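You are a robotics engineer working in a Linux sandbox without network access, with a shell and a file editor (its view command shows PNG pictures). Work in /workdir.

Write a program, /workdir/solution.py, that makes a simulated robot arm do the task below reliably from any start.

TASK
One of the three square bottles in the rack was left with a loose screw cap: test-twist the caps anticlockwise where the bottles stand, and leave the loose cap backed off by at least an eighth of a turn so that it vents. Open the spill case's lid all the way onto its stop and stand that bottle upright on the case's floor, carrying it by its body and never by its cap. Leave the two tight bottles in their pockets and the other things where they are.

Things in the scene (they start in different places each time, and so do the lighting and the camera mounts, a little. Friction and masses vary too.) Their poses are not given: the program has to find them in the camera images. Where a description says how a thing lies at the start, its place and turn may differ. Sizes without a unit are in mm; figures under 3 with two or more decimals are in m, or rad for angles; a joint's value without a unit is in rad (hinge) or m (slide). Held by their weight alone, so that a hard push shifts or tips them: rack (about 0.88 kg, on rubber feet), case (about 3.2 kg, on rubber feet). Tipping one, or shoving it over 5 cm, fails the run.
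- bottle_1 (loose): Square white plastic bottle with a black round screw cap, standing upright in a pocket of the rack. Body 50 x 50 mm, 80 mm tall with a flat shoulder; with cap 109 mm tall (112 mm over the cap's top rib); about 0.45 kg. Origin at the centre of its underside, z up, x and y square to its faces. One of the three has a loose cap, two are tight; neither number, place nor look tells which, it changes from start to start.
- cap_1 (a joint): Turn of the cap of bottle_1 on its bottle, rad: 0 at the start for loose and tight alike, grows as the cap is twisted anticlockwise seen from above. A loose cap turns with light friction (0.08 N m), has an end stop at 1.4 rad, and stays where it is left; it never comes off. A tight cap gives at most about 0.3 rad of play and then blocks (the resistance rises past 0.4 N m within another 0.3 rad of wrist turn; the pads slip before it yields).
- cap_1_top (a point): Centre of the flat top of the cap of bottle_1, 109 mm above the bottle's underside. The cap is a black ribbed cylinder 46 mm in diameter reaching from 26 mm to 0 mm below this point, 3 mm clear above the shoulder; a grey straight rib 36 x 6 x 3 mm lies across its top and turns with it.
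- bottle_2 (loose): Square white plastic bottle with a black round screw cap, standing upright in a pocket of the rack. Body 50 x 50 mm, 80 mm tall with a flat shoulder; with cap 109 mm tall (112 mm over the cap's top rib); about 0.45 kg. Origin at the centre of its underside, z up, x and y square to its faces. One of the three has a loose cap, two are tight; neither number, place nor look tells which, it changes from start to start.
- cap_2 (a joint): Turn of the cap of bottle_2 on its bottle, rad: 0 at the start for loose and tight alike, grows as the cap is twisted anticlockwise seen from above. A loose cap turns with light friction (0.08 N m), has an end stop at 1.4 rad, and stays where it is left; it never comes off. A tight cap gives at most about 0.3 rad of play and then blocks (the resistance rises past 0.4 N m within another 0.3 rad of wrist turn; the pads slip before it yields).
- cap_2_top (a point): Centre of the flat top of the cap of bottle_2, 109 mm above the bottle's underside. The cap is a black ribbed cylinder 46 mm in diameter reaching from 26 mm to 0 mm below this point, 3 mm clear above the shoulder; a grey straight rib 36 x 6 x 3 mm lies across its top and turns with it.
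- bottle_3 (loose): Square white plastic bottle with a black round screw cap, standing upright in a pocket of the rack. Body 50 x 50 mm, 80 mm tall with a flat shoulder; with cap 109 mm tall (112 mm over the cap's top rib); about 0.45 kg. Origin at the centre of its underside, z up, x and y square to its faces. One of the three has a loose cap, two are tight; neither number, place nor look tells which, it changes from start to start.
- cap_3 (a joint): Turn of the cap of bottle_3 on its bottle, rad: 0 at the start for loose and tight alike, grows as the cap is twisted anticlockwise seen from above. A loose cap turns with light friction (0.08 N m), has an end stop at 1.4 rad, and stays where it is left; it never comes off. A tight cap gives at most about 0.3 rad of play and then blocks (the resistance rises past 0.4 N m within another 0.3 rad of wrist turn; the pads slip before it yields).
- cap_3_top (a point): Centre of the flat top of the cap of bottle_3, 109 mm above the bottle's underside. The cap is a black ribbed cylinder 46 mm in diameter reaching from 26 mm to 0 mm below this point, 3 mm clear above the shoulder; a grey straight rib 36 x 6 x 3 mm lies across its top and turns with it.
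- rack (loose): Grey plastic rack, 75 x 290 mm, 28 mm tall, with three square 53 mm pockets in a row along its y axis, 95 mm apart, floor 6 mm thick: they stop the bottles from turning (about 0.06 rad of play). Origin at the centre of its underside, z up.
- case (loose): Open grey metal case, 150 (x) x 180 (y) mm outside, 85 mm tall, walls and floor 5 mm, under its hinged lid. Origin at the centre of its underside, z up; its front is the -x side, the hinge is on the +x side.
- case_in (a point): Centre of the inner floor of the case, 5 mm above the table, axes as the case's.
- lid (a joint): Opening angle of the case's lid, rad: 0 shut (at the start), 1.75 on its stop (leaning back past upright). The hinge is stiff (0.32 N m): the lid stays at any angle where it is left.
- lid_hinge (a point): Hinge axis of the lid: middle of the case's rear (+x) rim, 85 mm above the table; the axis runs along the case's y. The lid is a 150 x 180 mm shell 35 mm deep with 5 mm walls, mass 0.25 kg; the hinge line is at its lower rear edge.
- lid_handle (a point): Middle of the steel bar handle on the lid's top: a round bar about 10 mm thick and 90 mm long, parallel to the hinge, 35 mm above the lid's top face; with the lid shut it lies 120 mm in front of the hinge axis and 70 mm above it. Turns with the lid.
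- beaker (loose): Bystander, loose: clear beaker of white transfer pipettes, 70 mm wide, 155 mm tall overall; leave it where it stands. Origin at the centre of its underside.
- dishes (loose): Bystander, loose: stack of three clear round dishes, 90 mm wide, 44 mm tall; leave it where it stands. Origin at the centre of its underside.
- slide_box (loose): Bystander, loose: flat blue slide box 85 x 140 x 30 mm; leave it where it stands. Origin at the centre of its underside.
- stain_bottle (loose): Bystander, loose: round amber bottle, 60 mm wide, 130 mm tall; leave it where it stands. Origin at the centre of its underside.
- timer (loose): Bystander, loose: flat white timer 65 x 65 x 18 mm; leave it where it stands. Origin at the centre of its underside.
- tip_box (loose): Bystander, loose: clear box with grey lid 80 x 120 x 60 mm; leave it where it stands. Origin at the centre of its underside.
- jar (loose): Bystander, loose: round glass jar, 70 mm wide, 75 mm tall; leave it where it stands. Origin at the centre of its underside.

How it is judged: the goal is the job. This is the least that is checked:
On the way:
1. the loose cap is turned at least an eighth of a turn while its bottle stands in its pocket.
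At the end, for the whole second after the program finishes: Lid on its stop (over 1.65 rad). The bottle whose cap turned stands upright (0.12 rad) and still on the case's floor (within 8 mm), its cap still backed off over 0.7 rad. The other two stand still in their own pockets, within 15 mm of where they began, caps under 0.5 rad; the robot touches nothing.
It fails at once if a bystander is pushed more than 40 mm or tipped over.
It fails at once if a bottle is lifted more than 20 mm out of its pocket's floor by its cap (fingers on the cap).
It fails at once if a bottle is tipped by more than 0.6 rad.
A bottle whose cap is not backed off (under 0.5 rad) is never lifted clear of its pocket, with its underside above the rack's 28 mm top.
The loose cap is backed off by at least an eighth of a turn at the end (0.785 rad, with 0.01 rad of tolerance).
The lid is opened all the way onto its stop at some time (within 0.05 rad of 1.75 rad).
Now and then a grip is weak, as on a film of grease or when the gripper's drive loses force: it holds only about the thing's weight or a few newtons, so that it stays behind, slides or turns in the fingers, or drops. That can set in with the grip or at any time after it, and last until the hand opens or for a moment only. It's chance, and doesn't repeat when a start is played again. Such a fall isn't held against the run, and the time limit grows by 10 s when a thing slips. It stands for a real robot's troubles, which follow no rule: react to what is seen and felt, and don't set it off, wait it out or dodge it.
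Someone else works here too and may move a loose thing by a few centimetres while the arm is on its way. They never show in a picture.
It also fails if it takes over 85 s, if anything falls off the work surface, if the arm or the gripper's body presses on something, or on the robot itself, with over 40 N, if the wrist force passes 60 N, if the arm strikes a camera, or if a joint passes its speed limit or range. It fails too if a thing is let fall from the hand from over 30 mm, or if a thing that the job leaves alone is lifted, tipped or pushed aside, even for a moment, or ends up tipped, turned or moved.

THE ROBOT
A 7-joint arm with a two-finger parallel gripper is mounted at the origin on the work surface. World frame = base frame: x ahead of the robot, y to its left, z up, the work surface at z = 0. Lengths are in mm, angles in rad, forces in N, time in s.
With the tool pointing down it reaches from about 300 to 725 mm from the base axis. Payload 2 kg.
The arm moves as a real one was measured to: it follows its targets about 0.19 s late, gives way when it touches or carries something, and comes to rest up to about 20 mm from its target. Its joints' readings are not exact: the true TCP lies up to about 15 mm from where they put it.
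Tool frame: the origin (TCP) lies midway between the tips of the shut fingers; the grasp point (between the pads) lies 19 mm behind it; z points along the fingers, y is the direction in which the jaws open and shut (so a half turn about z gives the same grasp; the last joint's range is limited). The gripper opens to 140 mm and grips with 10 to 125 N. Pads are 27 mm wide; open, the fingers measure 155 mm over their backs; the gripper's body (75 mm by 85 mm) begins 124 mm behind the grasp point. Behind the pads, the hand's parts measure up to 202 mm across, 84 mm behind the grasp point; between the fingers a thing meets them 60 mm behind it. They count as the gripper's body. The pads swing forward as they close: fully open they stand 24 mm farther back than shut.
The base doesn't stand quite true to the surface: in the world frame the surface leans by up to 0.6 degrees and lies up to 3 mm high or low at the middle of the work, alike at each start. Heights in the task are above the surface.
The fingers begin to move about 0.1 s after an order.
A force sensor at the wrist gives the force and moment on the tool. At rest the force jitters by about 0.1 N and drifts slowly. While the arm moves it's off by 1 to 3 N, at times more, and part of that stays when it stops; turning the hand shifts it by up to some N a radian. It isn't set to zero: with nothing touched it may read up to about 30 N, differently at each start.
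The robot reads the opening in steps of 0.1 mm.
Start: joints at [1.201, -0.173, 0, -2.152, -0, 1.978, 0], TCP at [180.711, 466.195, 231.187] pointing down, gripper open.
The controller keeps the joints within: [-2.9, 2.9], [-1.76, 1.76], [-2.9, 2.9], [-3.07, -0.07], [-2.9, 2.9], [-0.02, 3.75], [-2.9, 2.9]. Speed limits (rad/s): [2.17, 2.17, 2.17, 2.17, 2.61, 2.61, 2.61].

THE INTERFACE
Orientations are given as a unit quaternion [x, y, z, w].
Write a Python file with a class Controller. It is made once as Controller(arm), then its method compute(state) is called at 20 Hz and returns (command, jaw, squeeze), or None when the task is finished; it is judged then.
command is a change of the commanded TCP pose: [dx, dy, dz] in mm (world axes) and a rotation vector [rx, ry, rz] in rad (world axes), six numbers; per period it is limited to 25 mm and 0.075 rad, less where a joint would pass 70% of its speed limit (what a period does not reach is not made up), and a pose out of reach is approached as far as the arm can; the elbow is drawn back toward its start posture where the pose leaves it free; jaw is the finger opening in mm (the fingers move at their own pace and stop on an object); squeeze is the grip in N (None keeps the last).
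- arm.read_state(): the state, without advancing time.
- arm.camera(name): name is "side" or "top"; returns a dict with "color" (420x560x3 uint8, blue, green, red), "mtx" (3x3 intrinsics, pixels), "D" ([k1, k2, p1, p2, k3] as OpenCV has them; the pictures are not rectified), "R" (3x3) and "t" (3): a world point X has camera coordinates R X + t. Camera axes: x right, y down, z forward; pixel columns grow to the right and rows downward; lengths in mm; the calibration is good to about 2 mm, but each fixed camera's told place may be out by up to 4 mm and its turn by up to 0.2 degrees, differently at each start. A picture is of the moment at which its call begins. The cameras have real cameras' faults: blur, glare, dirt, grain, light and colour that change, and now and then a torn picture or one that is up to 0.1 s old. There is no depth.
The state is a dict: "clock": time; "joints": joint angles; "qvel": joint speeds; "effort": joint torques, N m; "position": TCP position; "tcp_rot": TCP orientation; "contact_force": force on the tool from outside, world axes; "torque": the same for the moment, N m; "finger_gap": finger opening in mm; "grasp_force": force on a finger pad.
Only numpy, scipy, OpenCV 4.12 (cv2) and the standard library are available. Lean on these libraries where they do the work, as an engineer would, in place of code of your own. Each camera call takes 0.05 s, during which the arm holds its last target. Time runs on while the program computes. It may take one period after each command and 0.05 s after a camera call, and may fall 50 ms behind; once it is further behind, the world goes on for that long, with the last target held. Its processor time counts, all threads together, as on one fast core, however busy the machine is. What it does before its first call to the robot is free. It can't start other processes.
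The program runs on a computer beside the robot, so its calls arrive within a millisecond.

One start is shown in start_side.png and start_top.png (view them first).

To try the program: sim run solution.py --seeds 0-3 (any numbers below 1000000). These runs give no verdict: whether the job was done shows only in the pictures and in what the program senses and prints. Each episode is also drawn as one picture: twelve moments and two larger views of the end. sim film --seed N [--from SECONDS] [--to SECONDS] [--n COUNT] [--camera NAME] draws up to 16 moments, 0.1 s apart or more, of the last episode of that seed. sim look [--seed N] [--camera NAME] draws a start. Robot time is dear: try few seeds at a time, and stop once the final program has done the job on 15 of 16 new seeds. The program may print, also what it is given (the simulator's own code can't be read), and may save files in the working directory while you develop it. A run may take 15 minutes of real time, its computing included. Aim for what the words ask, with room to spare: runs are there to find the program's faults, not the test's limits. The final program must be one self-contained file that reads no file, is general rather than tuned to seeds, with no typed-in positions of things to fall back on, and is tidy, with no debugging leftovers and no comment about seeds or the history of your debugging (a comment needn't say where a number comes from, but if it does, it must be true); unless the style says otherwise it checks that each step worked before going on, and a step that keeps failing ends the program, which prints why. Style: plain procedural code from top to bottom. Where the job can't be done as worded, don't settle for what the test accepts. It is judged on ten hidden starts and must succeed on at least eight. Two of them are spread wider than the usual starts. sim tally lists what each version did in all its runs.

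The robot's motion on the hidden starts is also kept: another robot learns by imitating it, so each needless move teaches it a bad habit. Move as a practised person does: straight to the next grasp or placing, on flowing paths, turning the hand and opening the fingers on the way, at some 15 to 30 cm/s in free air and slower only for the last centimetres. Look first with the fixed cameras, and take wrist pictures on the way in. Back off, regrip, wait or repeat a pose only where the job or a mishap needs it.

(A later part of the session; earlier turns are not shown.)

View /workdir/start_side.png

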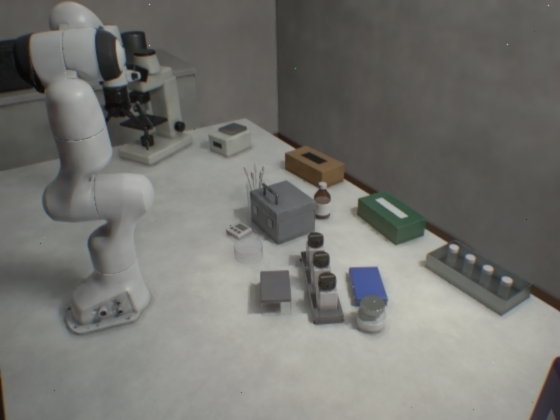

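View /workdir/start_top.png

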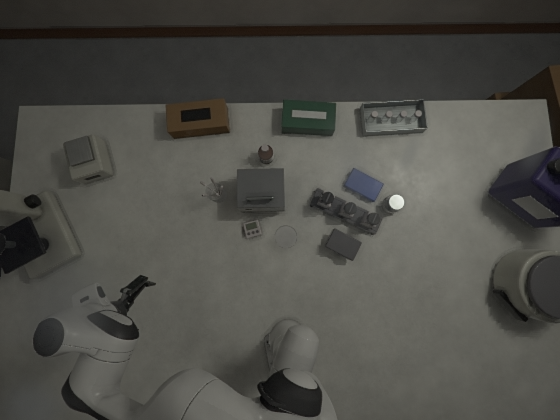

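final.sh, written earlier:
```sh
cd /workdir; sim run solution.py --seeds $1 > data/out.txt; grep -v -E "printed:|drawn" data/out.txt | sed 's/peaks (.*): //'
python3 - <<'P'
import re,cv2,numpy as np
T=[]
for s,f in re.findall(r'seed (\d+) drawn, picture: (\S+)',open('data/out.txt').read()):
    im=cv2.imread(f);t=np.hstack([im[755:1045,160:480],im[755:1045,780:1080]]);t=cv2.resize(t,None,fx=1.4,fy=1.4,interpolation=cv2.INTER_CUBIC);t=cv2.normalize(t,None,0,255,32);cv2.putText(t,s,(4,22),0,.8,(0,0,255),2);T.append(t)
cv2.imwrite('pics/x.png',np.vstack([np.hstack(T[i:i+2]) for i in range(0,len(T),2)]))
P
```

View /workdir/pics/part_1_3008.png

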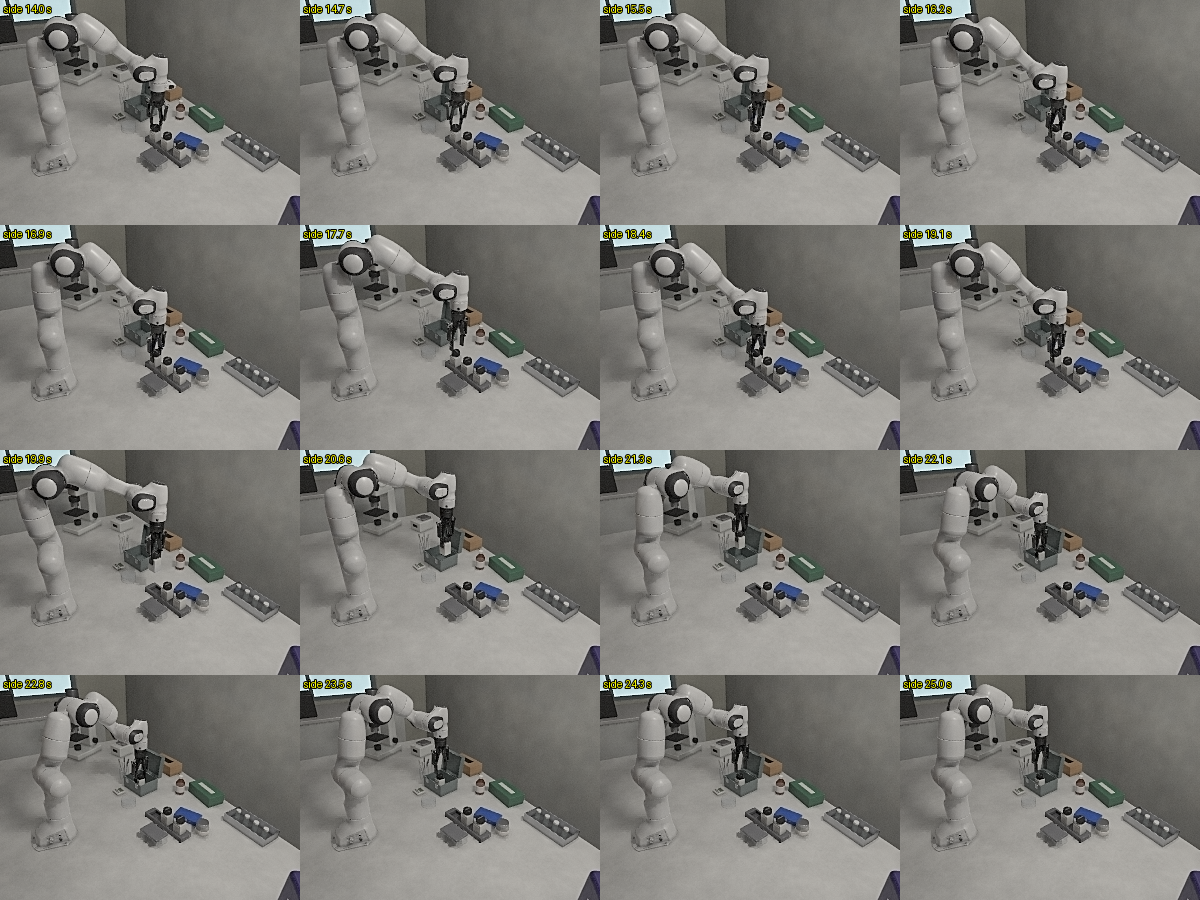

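```bash
cd /workdir && sed -i 's/^cv2.imwrite/T+=[T[0]*0]*(len(T)%2);cv2.imwrite/' dev/final.sh && bash dev/final.sh 3011-3015; md5sum solution.py
```

```text
seed 3011: ran (24.36 s, 0.26 s of it while the program computed)
  {'wrist_N': 6.37, 'joint_speed': 0.44}
    The lid is on its stop.
    A cap blocked after 1.49 rad: it is loose.
    The bottle slipped from the fingers.
    The vented bottle stands in the case.
seed 3012: ran (30.56 s, 0.31 s of it while the program computed)
  {'wrist_N': 7.3, 'joint_speed': 0.43}
    The lid is on its stop.
    A cap blocked after 0.29 rad: it is tight.
    A cap blocked after 0.28 rad: it is tight.
    A cap blocked after 1.49 rad: it is loose.
    The vented bottle stands in the case.
seed 3013: ran (19.73 s, 0.28 s of it while the program computed)
  {'wrist_N': 10.29, 'joint_speed': 0.45}
    The lid is on its stop.
    A cap blocked after 1.49 rad: it is loose.
    The vented bottle stands in the case.
seed 3014: ran (24.02 s, 0.27 s of it while the program computed)
  {'wrist_N': 7.05, 'joint_speed': 0.58}
    The lid is on its stop.
    A cap blocked after 0.31 rad: it is tight.
    A cap blocked after 1.48 rad: it is loose.
    The vented bottle stands in the case.
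seed 3015: ran (22.87 s, 0.32 s of it while the program computed)
  {'wrist_N': 10.29, 'joint_speed': 0.44}
    The lid is on its stop.
    A cap blocked after 0.32 rad: it is tight.
    A cap blocked after 1.49 rad: it is loose.
    The vented bottle stands in the case.
5 run
d3fc767fcbf9e948606000621d3c6080  solution.py
```

View /workdir/pics/x.png

```bash
cd /workdir && sim tally | tail -30; sim film --seed 3011 --from 15.4 --to 18.6 --n 16 --camera side
```

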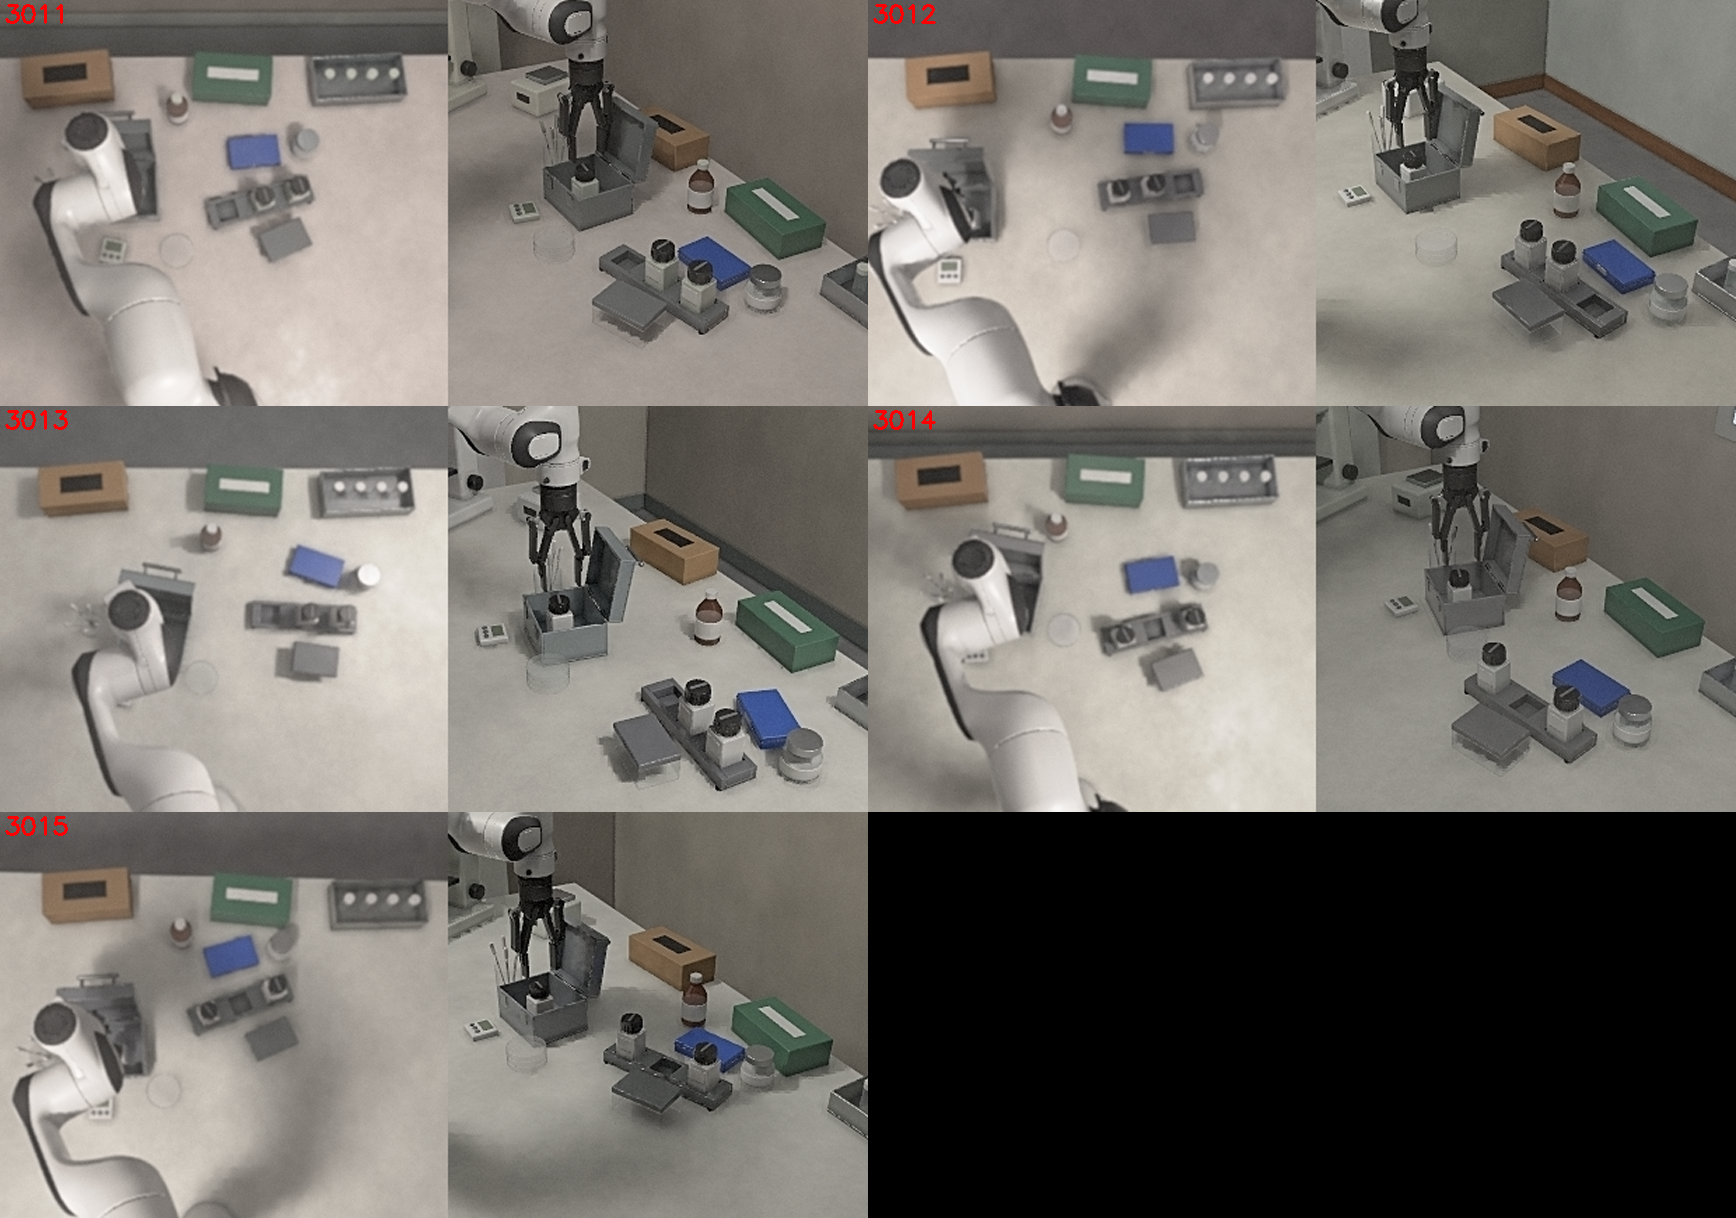

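```text
versions 1-9: 37 runs
version 10, dev/logged.py: 6 runs, on seeds 5,100-104; peak wrist force 10 N, highest fall 2 mm, largest shift of a thing to be left alone 580 mm
version 11, dev/logged.py: 2 runs, on seeds 4,102; peak wrist force 12 N, highest fall 2 mm, largest shift of a thing to be left alone 408 mm
version 12, dev/logged.py: 1 runs, on seeds 5; peak wrist force 6 N, highest fall 0 mm, largest shift of a thing to be left alone 2 mm
version 13, dev/logged.py: 1 runs, on seeds 16; peak wrist force 8 N, highest fall 130 mm, largest shift of a thing to be left alone 269 mm
version 14, dev/logged.py: 1 runs, on seeds 5; peak wrist force 13 N, highest fall 2 mm, largest shift of a thing to be left alone 172 mm
version 15, dev/logged.py: 5 runs, on seeds 105-109; peak wrist force 11 N, highest fall 2 mm, largest shift of a thing to be left alone 573 mm
version 16, dev/logged.py: 1 runs, on seeds 5; peak wrist force 8 N, highest fall 2 mm, largest shift of a thing to be left alone 172 mm
version 17, dev/logged.py: 6 runs, on seeds 3,109-113; peak wrist force 10 N, highest fall 2 mm, largest shift of a thing to be left alone 532 mm
version 18, solution.py: 8 runs, on seeds 2000-2007; peak wrist force 10 N, highest fall 2 mm, largest shift of a thing to be left alone 504 mm
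version 19, dev/logged.py: 1 runs, on seeds 2006; peak wrist force 3 N, highest fall 0 mm, largest shift of a thing to be left alone 0 mm
version 20, dev/grab.py: 36 runs, on seeds 24-59; peak wrist force 0 N, highest fall 0 mm, largest shift of a thing to be left alone 0 mm
version 21, solution.py as it stands: 17 runs, on seeds 2006,3000-3015; peak wrist force 10 N, highest fall 4 mm, largest shift of a thing to be left alone 624 mm
picture: /workdir/pics/part_2_3011.png
```

View /workdir/pics/part_2_3011.png

```bash
cd /workdir && md5sum solution.py && grep -n -i -E "seed|debug|DBG|open\(|pickle" solution.py; sed -n 336,515p solution.py
```

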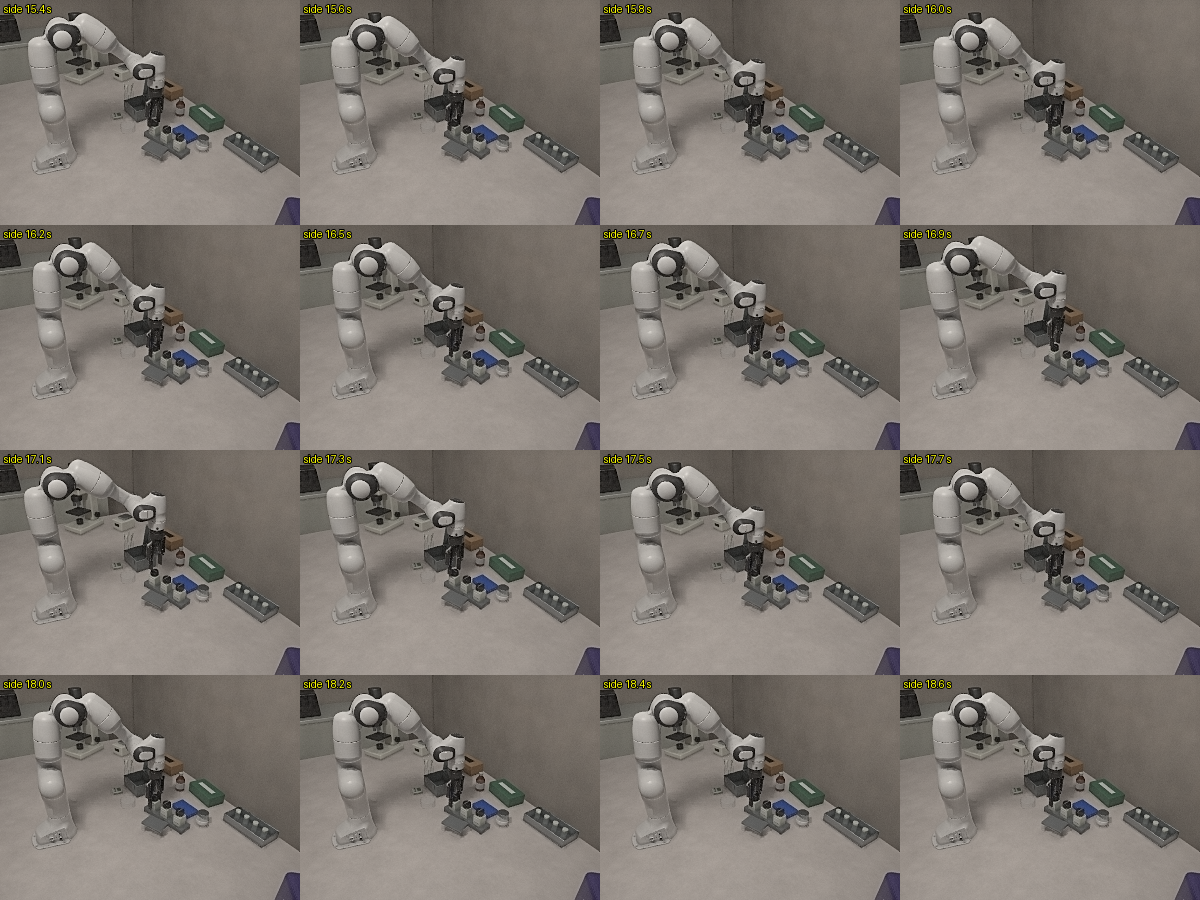

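```text
d3fc767fcbf9e948606000621d3c6080  solution.py
    turn, roll, pitch = upright.as_euler("zxy")
    return np.r_[state["position"], roll, pitch, near_turn + (turn - near_turn + np.pi) % (2 * np.pi) - np.pi]


def make_robot(arm):
    """The robot's running record.

    point runs along the strokes towards goal, and sent is the target that the arm has been given for it.
    offset is where the side camera, looking along sight, sees the fingertips less where the joints put them.
    """
    state = arm.read_state()
    pose = read_pose(state, 0.0)
    return SimpleNamespace(
        arm=arm, state=state, pose=pose, ticked_at=state["clock"] - PERIOD,
        goal=pose.copy(), strokes=[], point=pose, velocity=np.zeros(6),
        sent=pose, trim=np.zeros(6), sliding=np.zeros(7), overrun=1.0,
        jaw=state["finger_gap"], squeeze=BAR_SQUEEZE, force_before_grip=np.zeros(3),
        offset=np.zeros(3), sight=UP, votes=0.0)


def jacobian(state):
    frame, origin, columns = np.eye(3), np.zeros(3), []
    for (a, d, quarters), angle in zip(LINKS, state["joints"]):
        origin = origin + a * frame[:, 0]
        frame = frame @ cv2.Rodrigues(np.array([quarters * QUARTER, 0.0, 0.0]))[0] @ turn_z(angle)
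        origin = origin + d * frame[:, 2]
        columns.append(np.r_[np.cross(frame[:, 2], state["position"] - origin), frame[:, 2]])
    return np.transpose(columns)


def elbow_bend(pose):
    """How far the elbow is from straight. Near full stretch it is the joint that limits the speed."""
    hand = hand_rotation(pose).as_matrix()[:, 2]
    outward = unit(pose[:3] * [1, 1, 0])
    wrist = pose[:3] - 351 * hand - 88 * unit(outward - hand * (outward @ hand)) - 333 * UP
    return np.arccos(min(1.0, (wrist @ wrist - 327 ** 2 - 393 ** 2) / (2 * 327 * 393)))


def lead(robot, velocity, speeding_up):
    """How far the target must run ahead of the hand to overcome the joints' inertia, damping and friction."""
    J = jacobian(robot.state)
    inverse = np.linalg.pinv(J)
    rates = inverse @ velocity - (np.eye(7) - inverse @ J)[:, 2] * ELBOW_RETURN * robot.state["joints"][2]
    robot.sliding = np.clip(robot.sliding + rates * PERIOD / 0.001, -1, 1)
    drag = (np.diag(JOINT_DAMPING) + J.T * TOOL_DAMPING @ J) @ rates + JOINT_FRICTION * robot.sliding
    drag += JOINT_INERTIA * (inverse @ speeding_up) + J.T @ (TOOL_INERTIA * speeding_up)
    return J @ np.linalg.solve(np.diag(JOINT_STIFFNESS) + J.T * TOOL_STIFFNESS @ J, drag)


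def sense(robot):
    robot.state = robot.arm.read_state()
    robot.pose = read_pose(robot.state, robot.pose[5])
    return robot.state["clock"]


def path_at(robot, times):
    """The path's points at the given times. Every stroke starts briskly and ends gently."""
    points = np.tile(robot.goal, (len(times), 1))
    for s in robot.strokes:
        done = np.clip((times - s.start) / s.time, 0, 1)
        points -= np.outer((1 - done) ** 3 * (1 + 3 * done), s.change)
    return points


def tick(robot, free=True):
    """One control period along the path. In free air, what the hand strays from it is trimmed out."""
    now = sense(robot)
    robot.strokes = [s for s in robot.strokes if s.start + s.time > now + PERIOD]
    point = path_at(robot, np.array([now + PERIOD]))[0]
    elapsed = max(now - robot.ticked_at, PERIOD)
    velocity = (point - robot.point) / elapsed
    speeding_up = (velocity - robot.velocity) / elapsed
    robot.point, robot.velocity, robot.ticked_at = point, velocity, now
    if free and robot.overrun == 1:
        limit = np.repeat([40.0, 0.1], 3)
        due = point - 0.12 * velocity + 0.004 * speeding_up  # the hand follows a little late
        correction = np.clip(2.0 * (due - robot.pose), -limit, limit)
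        robot.trim = np.clip(robot.trim + correction * PERIOD, -limit, limit)
        velocity = velocity + correction
    change = point + robot.trim + lead(robot, velocity, speeding_up) - robot.sent
    joint_steps = np.linalg.pinv(jacobian(robot.state)) @ change
    joint_steps[3] = elbow_bend(robot.sent + change) - elbow_bend(robot.sent)
    robot.overrun = max(1.0, np.linalg.norm(change[:3]) / 24.5, np.linalg.norm(change[3:]) / 0.072,
                        *np.abs(joint_steps / JOINT_STEP_LIMIT))
    change /= robot.overrun
    spin = (hand_rotation(robot.sent + change) * hand_rotation(robot.sent).inv()).as_rotvec()
    robot.sent = robot.sent + change
    yield np.r_[change[:3], spin], robot.jaw, robot.squeeze
    sense(robot)


def wait(robot, seconds, free=True):
    for _ in range(round(seconds / PERIOD)):
        yield from tick(robot, free)


def stroke(robot, change, time=None):
    """Add a smooth stroke to the path, starting now. Strokes that overlap blend into one sweep."""
    change = np.r_[change, np.zeros(6 - len(change))]
    length, turn = np.linalg.norm(change.reshape(2, 3), axis=1)
    time = time or max(0.3 + length / 195, 0.3 + turn / 0.85, 0.115 * np.sqrt(length))
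    time = max(time, 0.1 + 1.8 * np.sqrt(abs(elbow_bend(robot.goal + change) - elbow_bend(robot.goal))))
    robot.strokes.append(SimpleNamespace(change=change, start=sense(robot), time=time))
    robot.goal = robot.goal + change
    return robot.strokes[-1]


def halt(robot, pose):
    """Drop the rest of the path and stay at the given pose."""
    robot.strokes, robot.goal, robot.point, robot.velocity = [], pose.copy(), pose, np.zeros(6)


def settle(robot):
    for _ in range(12):
        if np.all(np.abs(robot.goal - robot.pose) < [3, 3, 3.5, 0.02, 0.02, 0.03]):
            return
        yield from tick(robot)


def side_force(robot):
    """Level force on the pads, from the wrist's moment, which is far steadier than its force reading."""
    return np.cross(UP, robot.state["torque"]) / SENSOR_TO_PADS


def give_way(robot, force):
    """Yield a little to a force of more than a newton."""
    robot.goal[:3] += 0.1 * force * (1 - 1 / max(np.linalg.norm(force), 1.0))


def met_something(robot, forces, limits):
    """Add the present force to the list; tell whether the last two stand out from those before by the limits."""
    forces.append(side_force(robot) + robot.state["contact_force"][2] * UP)
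    return len(forces) > 6 and np.any(np.abs(forces[-2:] - np.median(forces[-20:], axis=0)).min(0) > limits)


# ---------------------------------------------------------------- reaching and gripping

def aim(robot, thing, point, turn, lean=0.0):
    """The hand pose with the fingertips at a point of a thing; leaning, they point along the thing's x."""
    tilt = -lean * turn_z(thing.pose[2])[:2, 1]
    return np.r_[to_world(thing.pose, point) - robot.offset, tilt, thing.pose[2] + turn]


def lid_distance(case, points):
    """Level distance of points from the open lid."""
    from_middle = to_local(case.pose, points)[..., :2] - [106, 0]
    return np.linalg.norm(np.maximum(np.abs(from_middle) - [30, 90], 0), axis=-1)


def plan_arch(robot, target, clear_z, open_case=None, carrying=False):
    """Rise, cross over and come down on the target, each stroke starting as early as the clearances allow.

    An empty hand passes over the lid of the open case; a bottle is carried round it.
    """
    start = robot.goal.copy()

    def floor(points):
        heights = np.full(len(points), clear_z)
        if open_case:
            heights[lid_distance(open_case, points[:, :3] + robot.offset) < (55 if carrying else 80)] = OVER_LID_Z
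        gone = np.linalg.norm(points[:, :2] - start[:2], axis=1)
        to_go = np.linalg.norm((points - target) * [1, 1, 0, 0, 0, 30], axis=1)
        funnels = [z + 8 * np.maximum(apart - 2, 0) for z, apart in ((start[2], gone), (target[2], to_go))]
        return np.min([heights - robot.offset[2], *funnels], axis=0)

    def delay_until_clear(new):
        new.start = max(s.start for s in robot.strokes)
        while any(s.start + s.time > new.start for s in robot.strokes[:-1]):
            points = path_at(robot, new.start + np.arange(0, 4, PERIOD))
            if np.all(points[:, 2] > floor(points) - 1):
                return
            new.start += PERIOD

    rise = (clear_z - robot.offset[2] if carrying else floor(np.linspace(start, target, 50)).max()) - start[2]
    if rise > 0:
        stroke(robot, (rise + 6) * UP, 0.35 + rise / 170)
    crossing = (target - start) * [1, 1, 0, 1, 1, 1]
    if carrying and floor(np.linspace(start, target, 50)).max() > robot.goal[2]:
        back = np.r_[turn_z(open_case.pose[2])[:, 0], 0, 0, 0]
        delay_until_clear(stroke(robot, back * (crossing @ back)))
```

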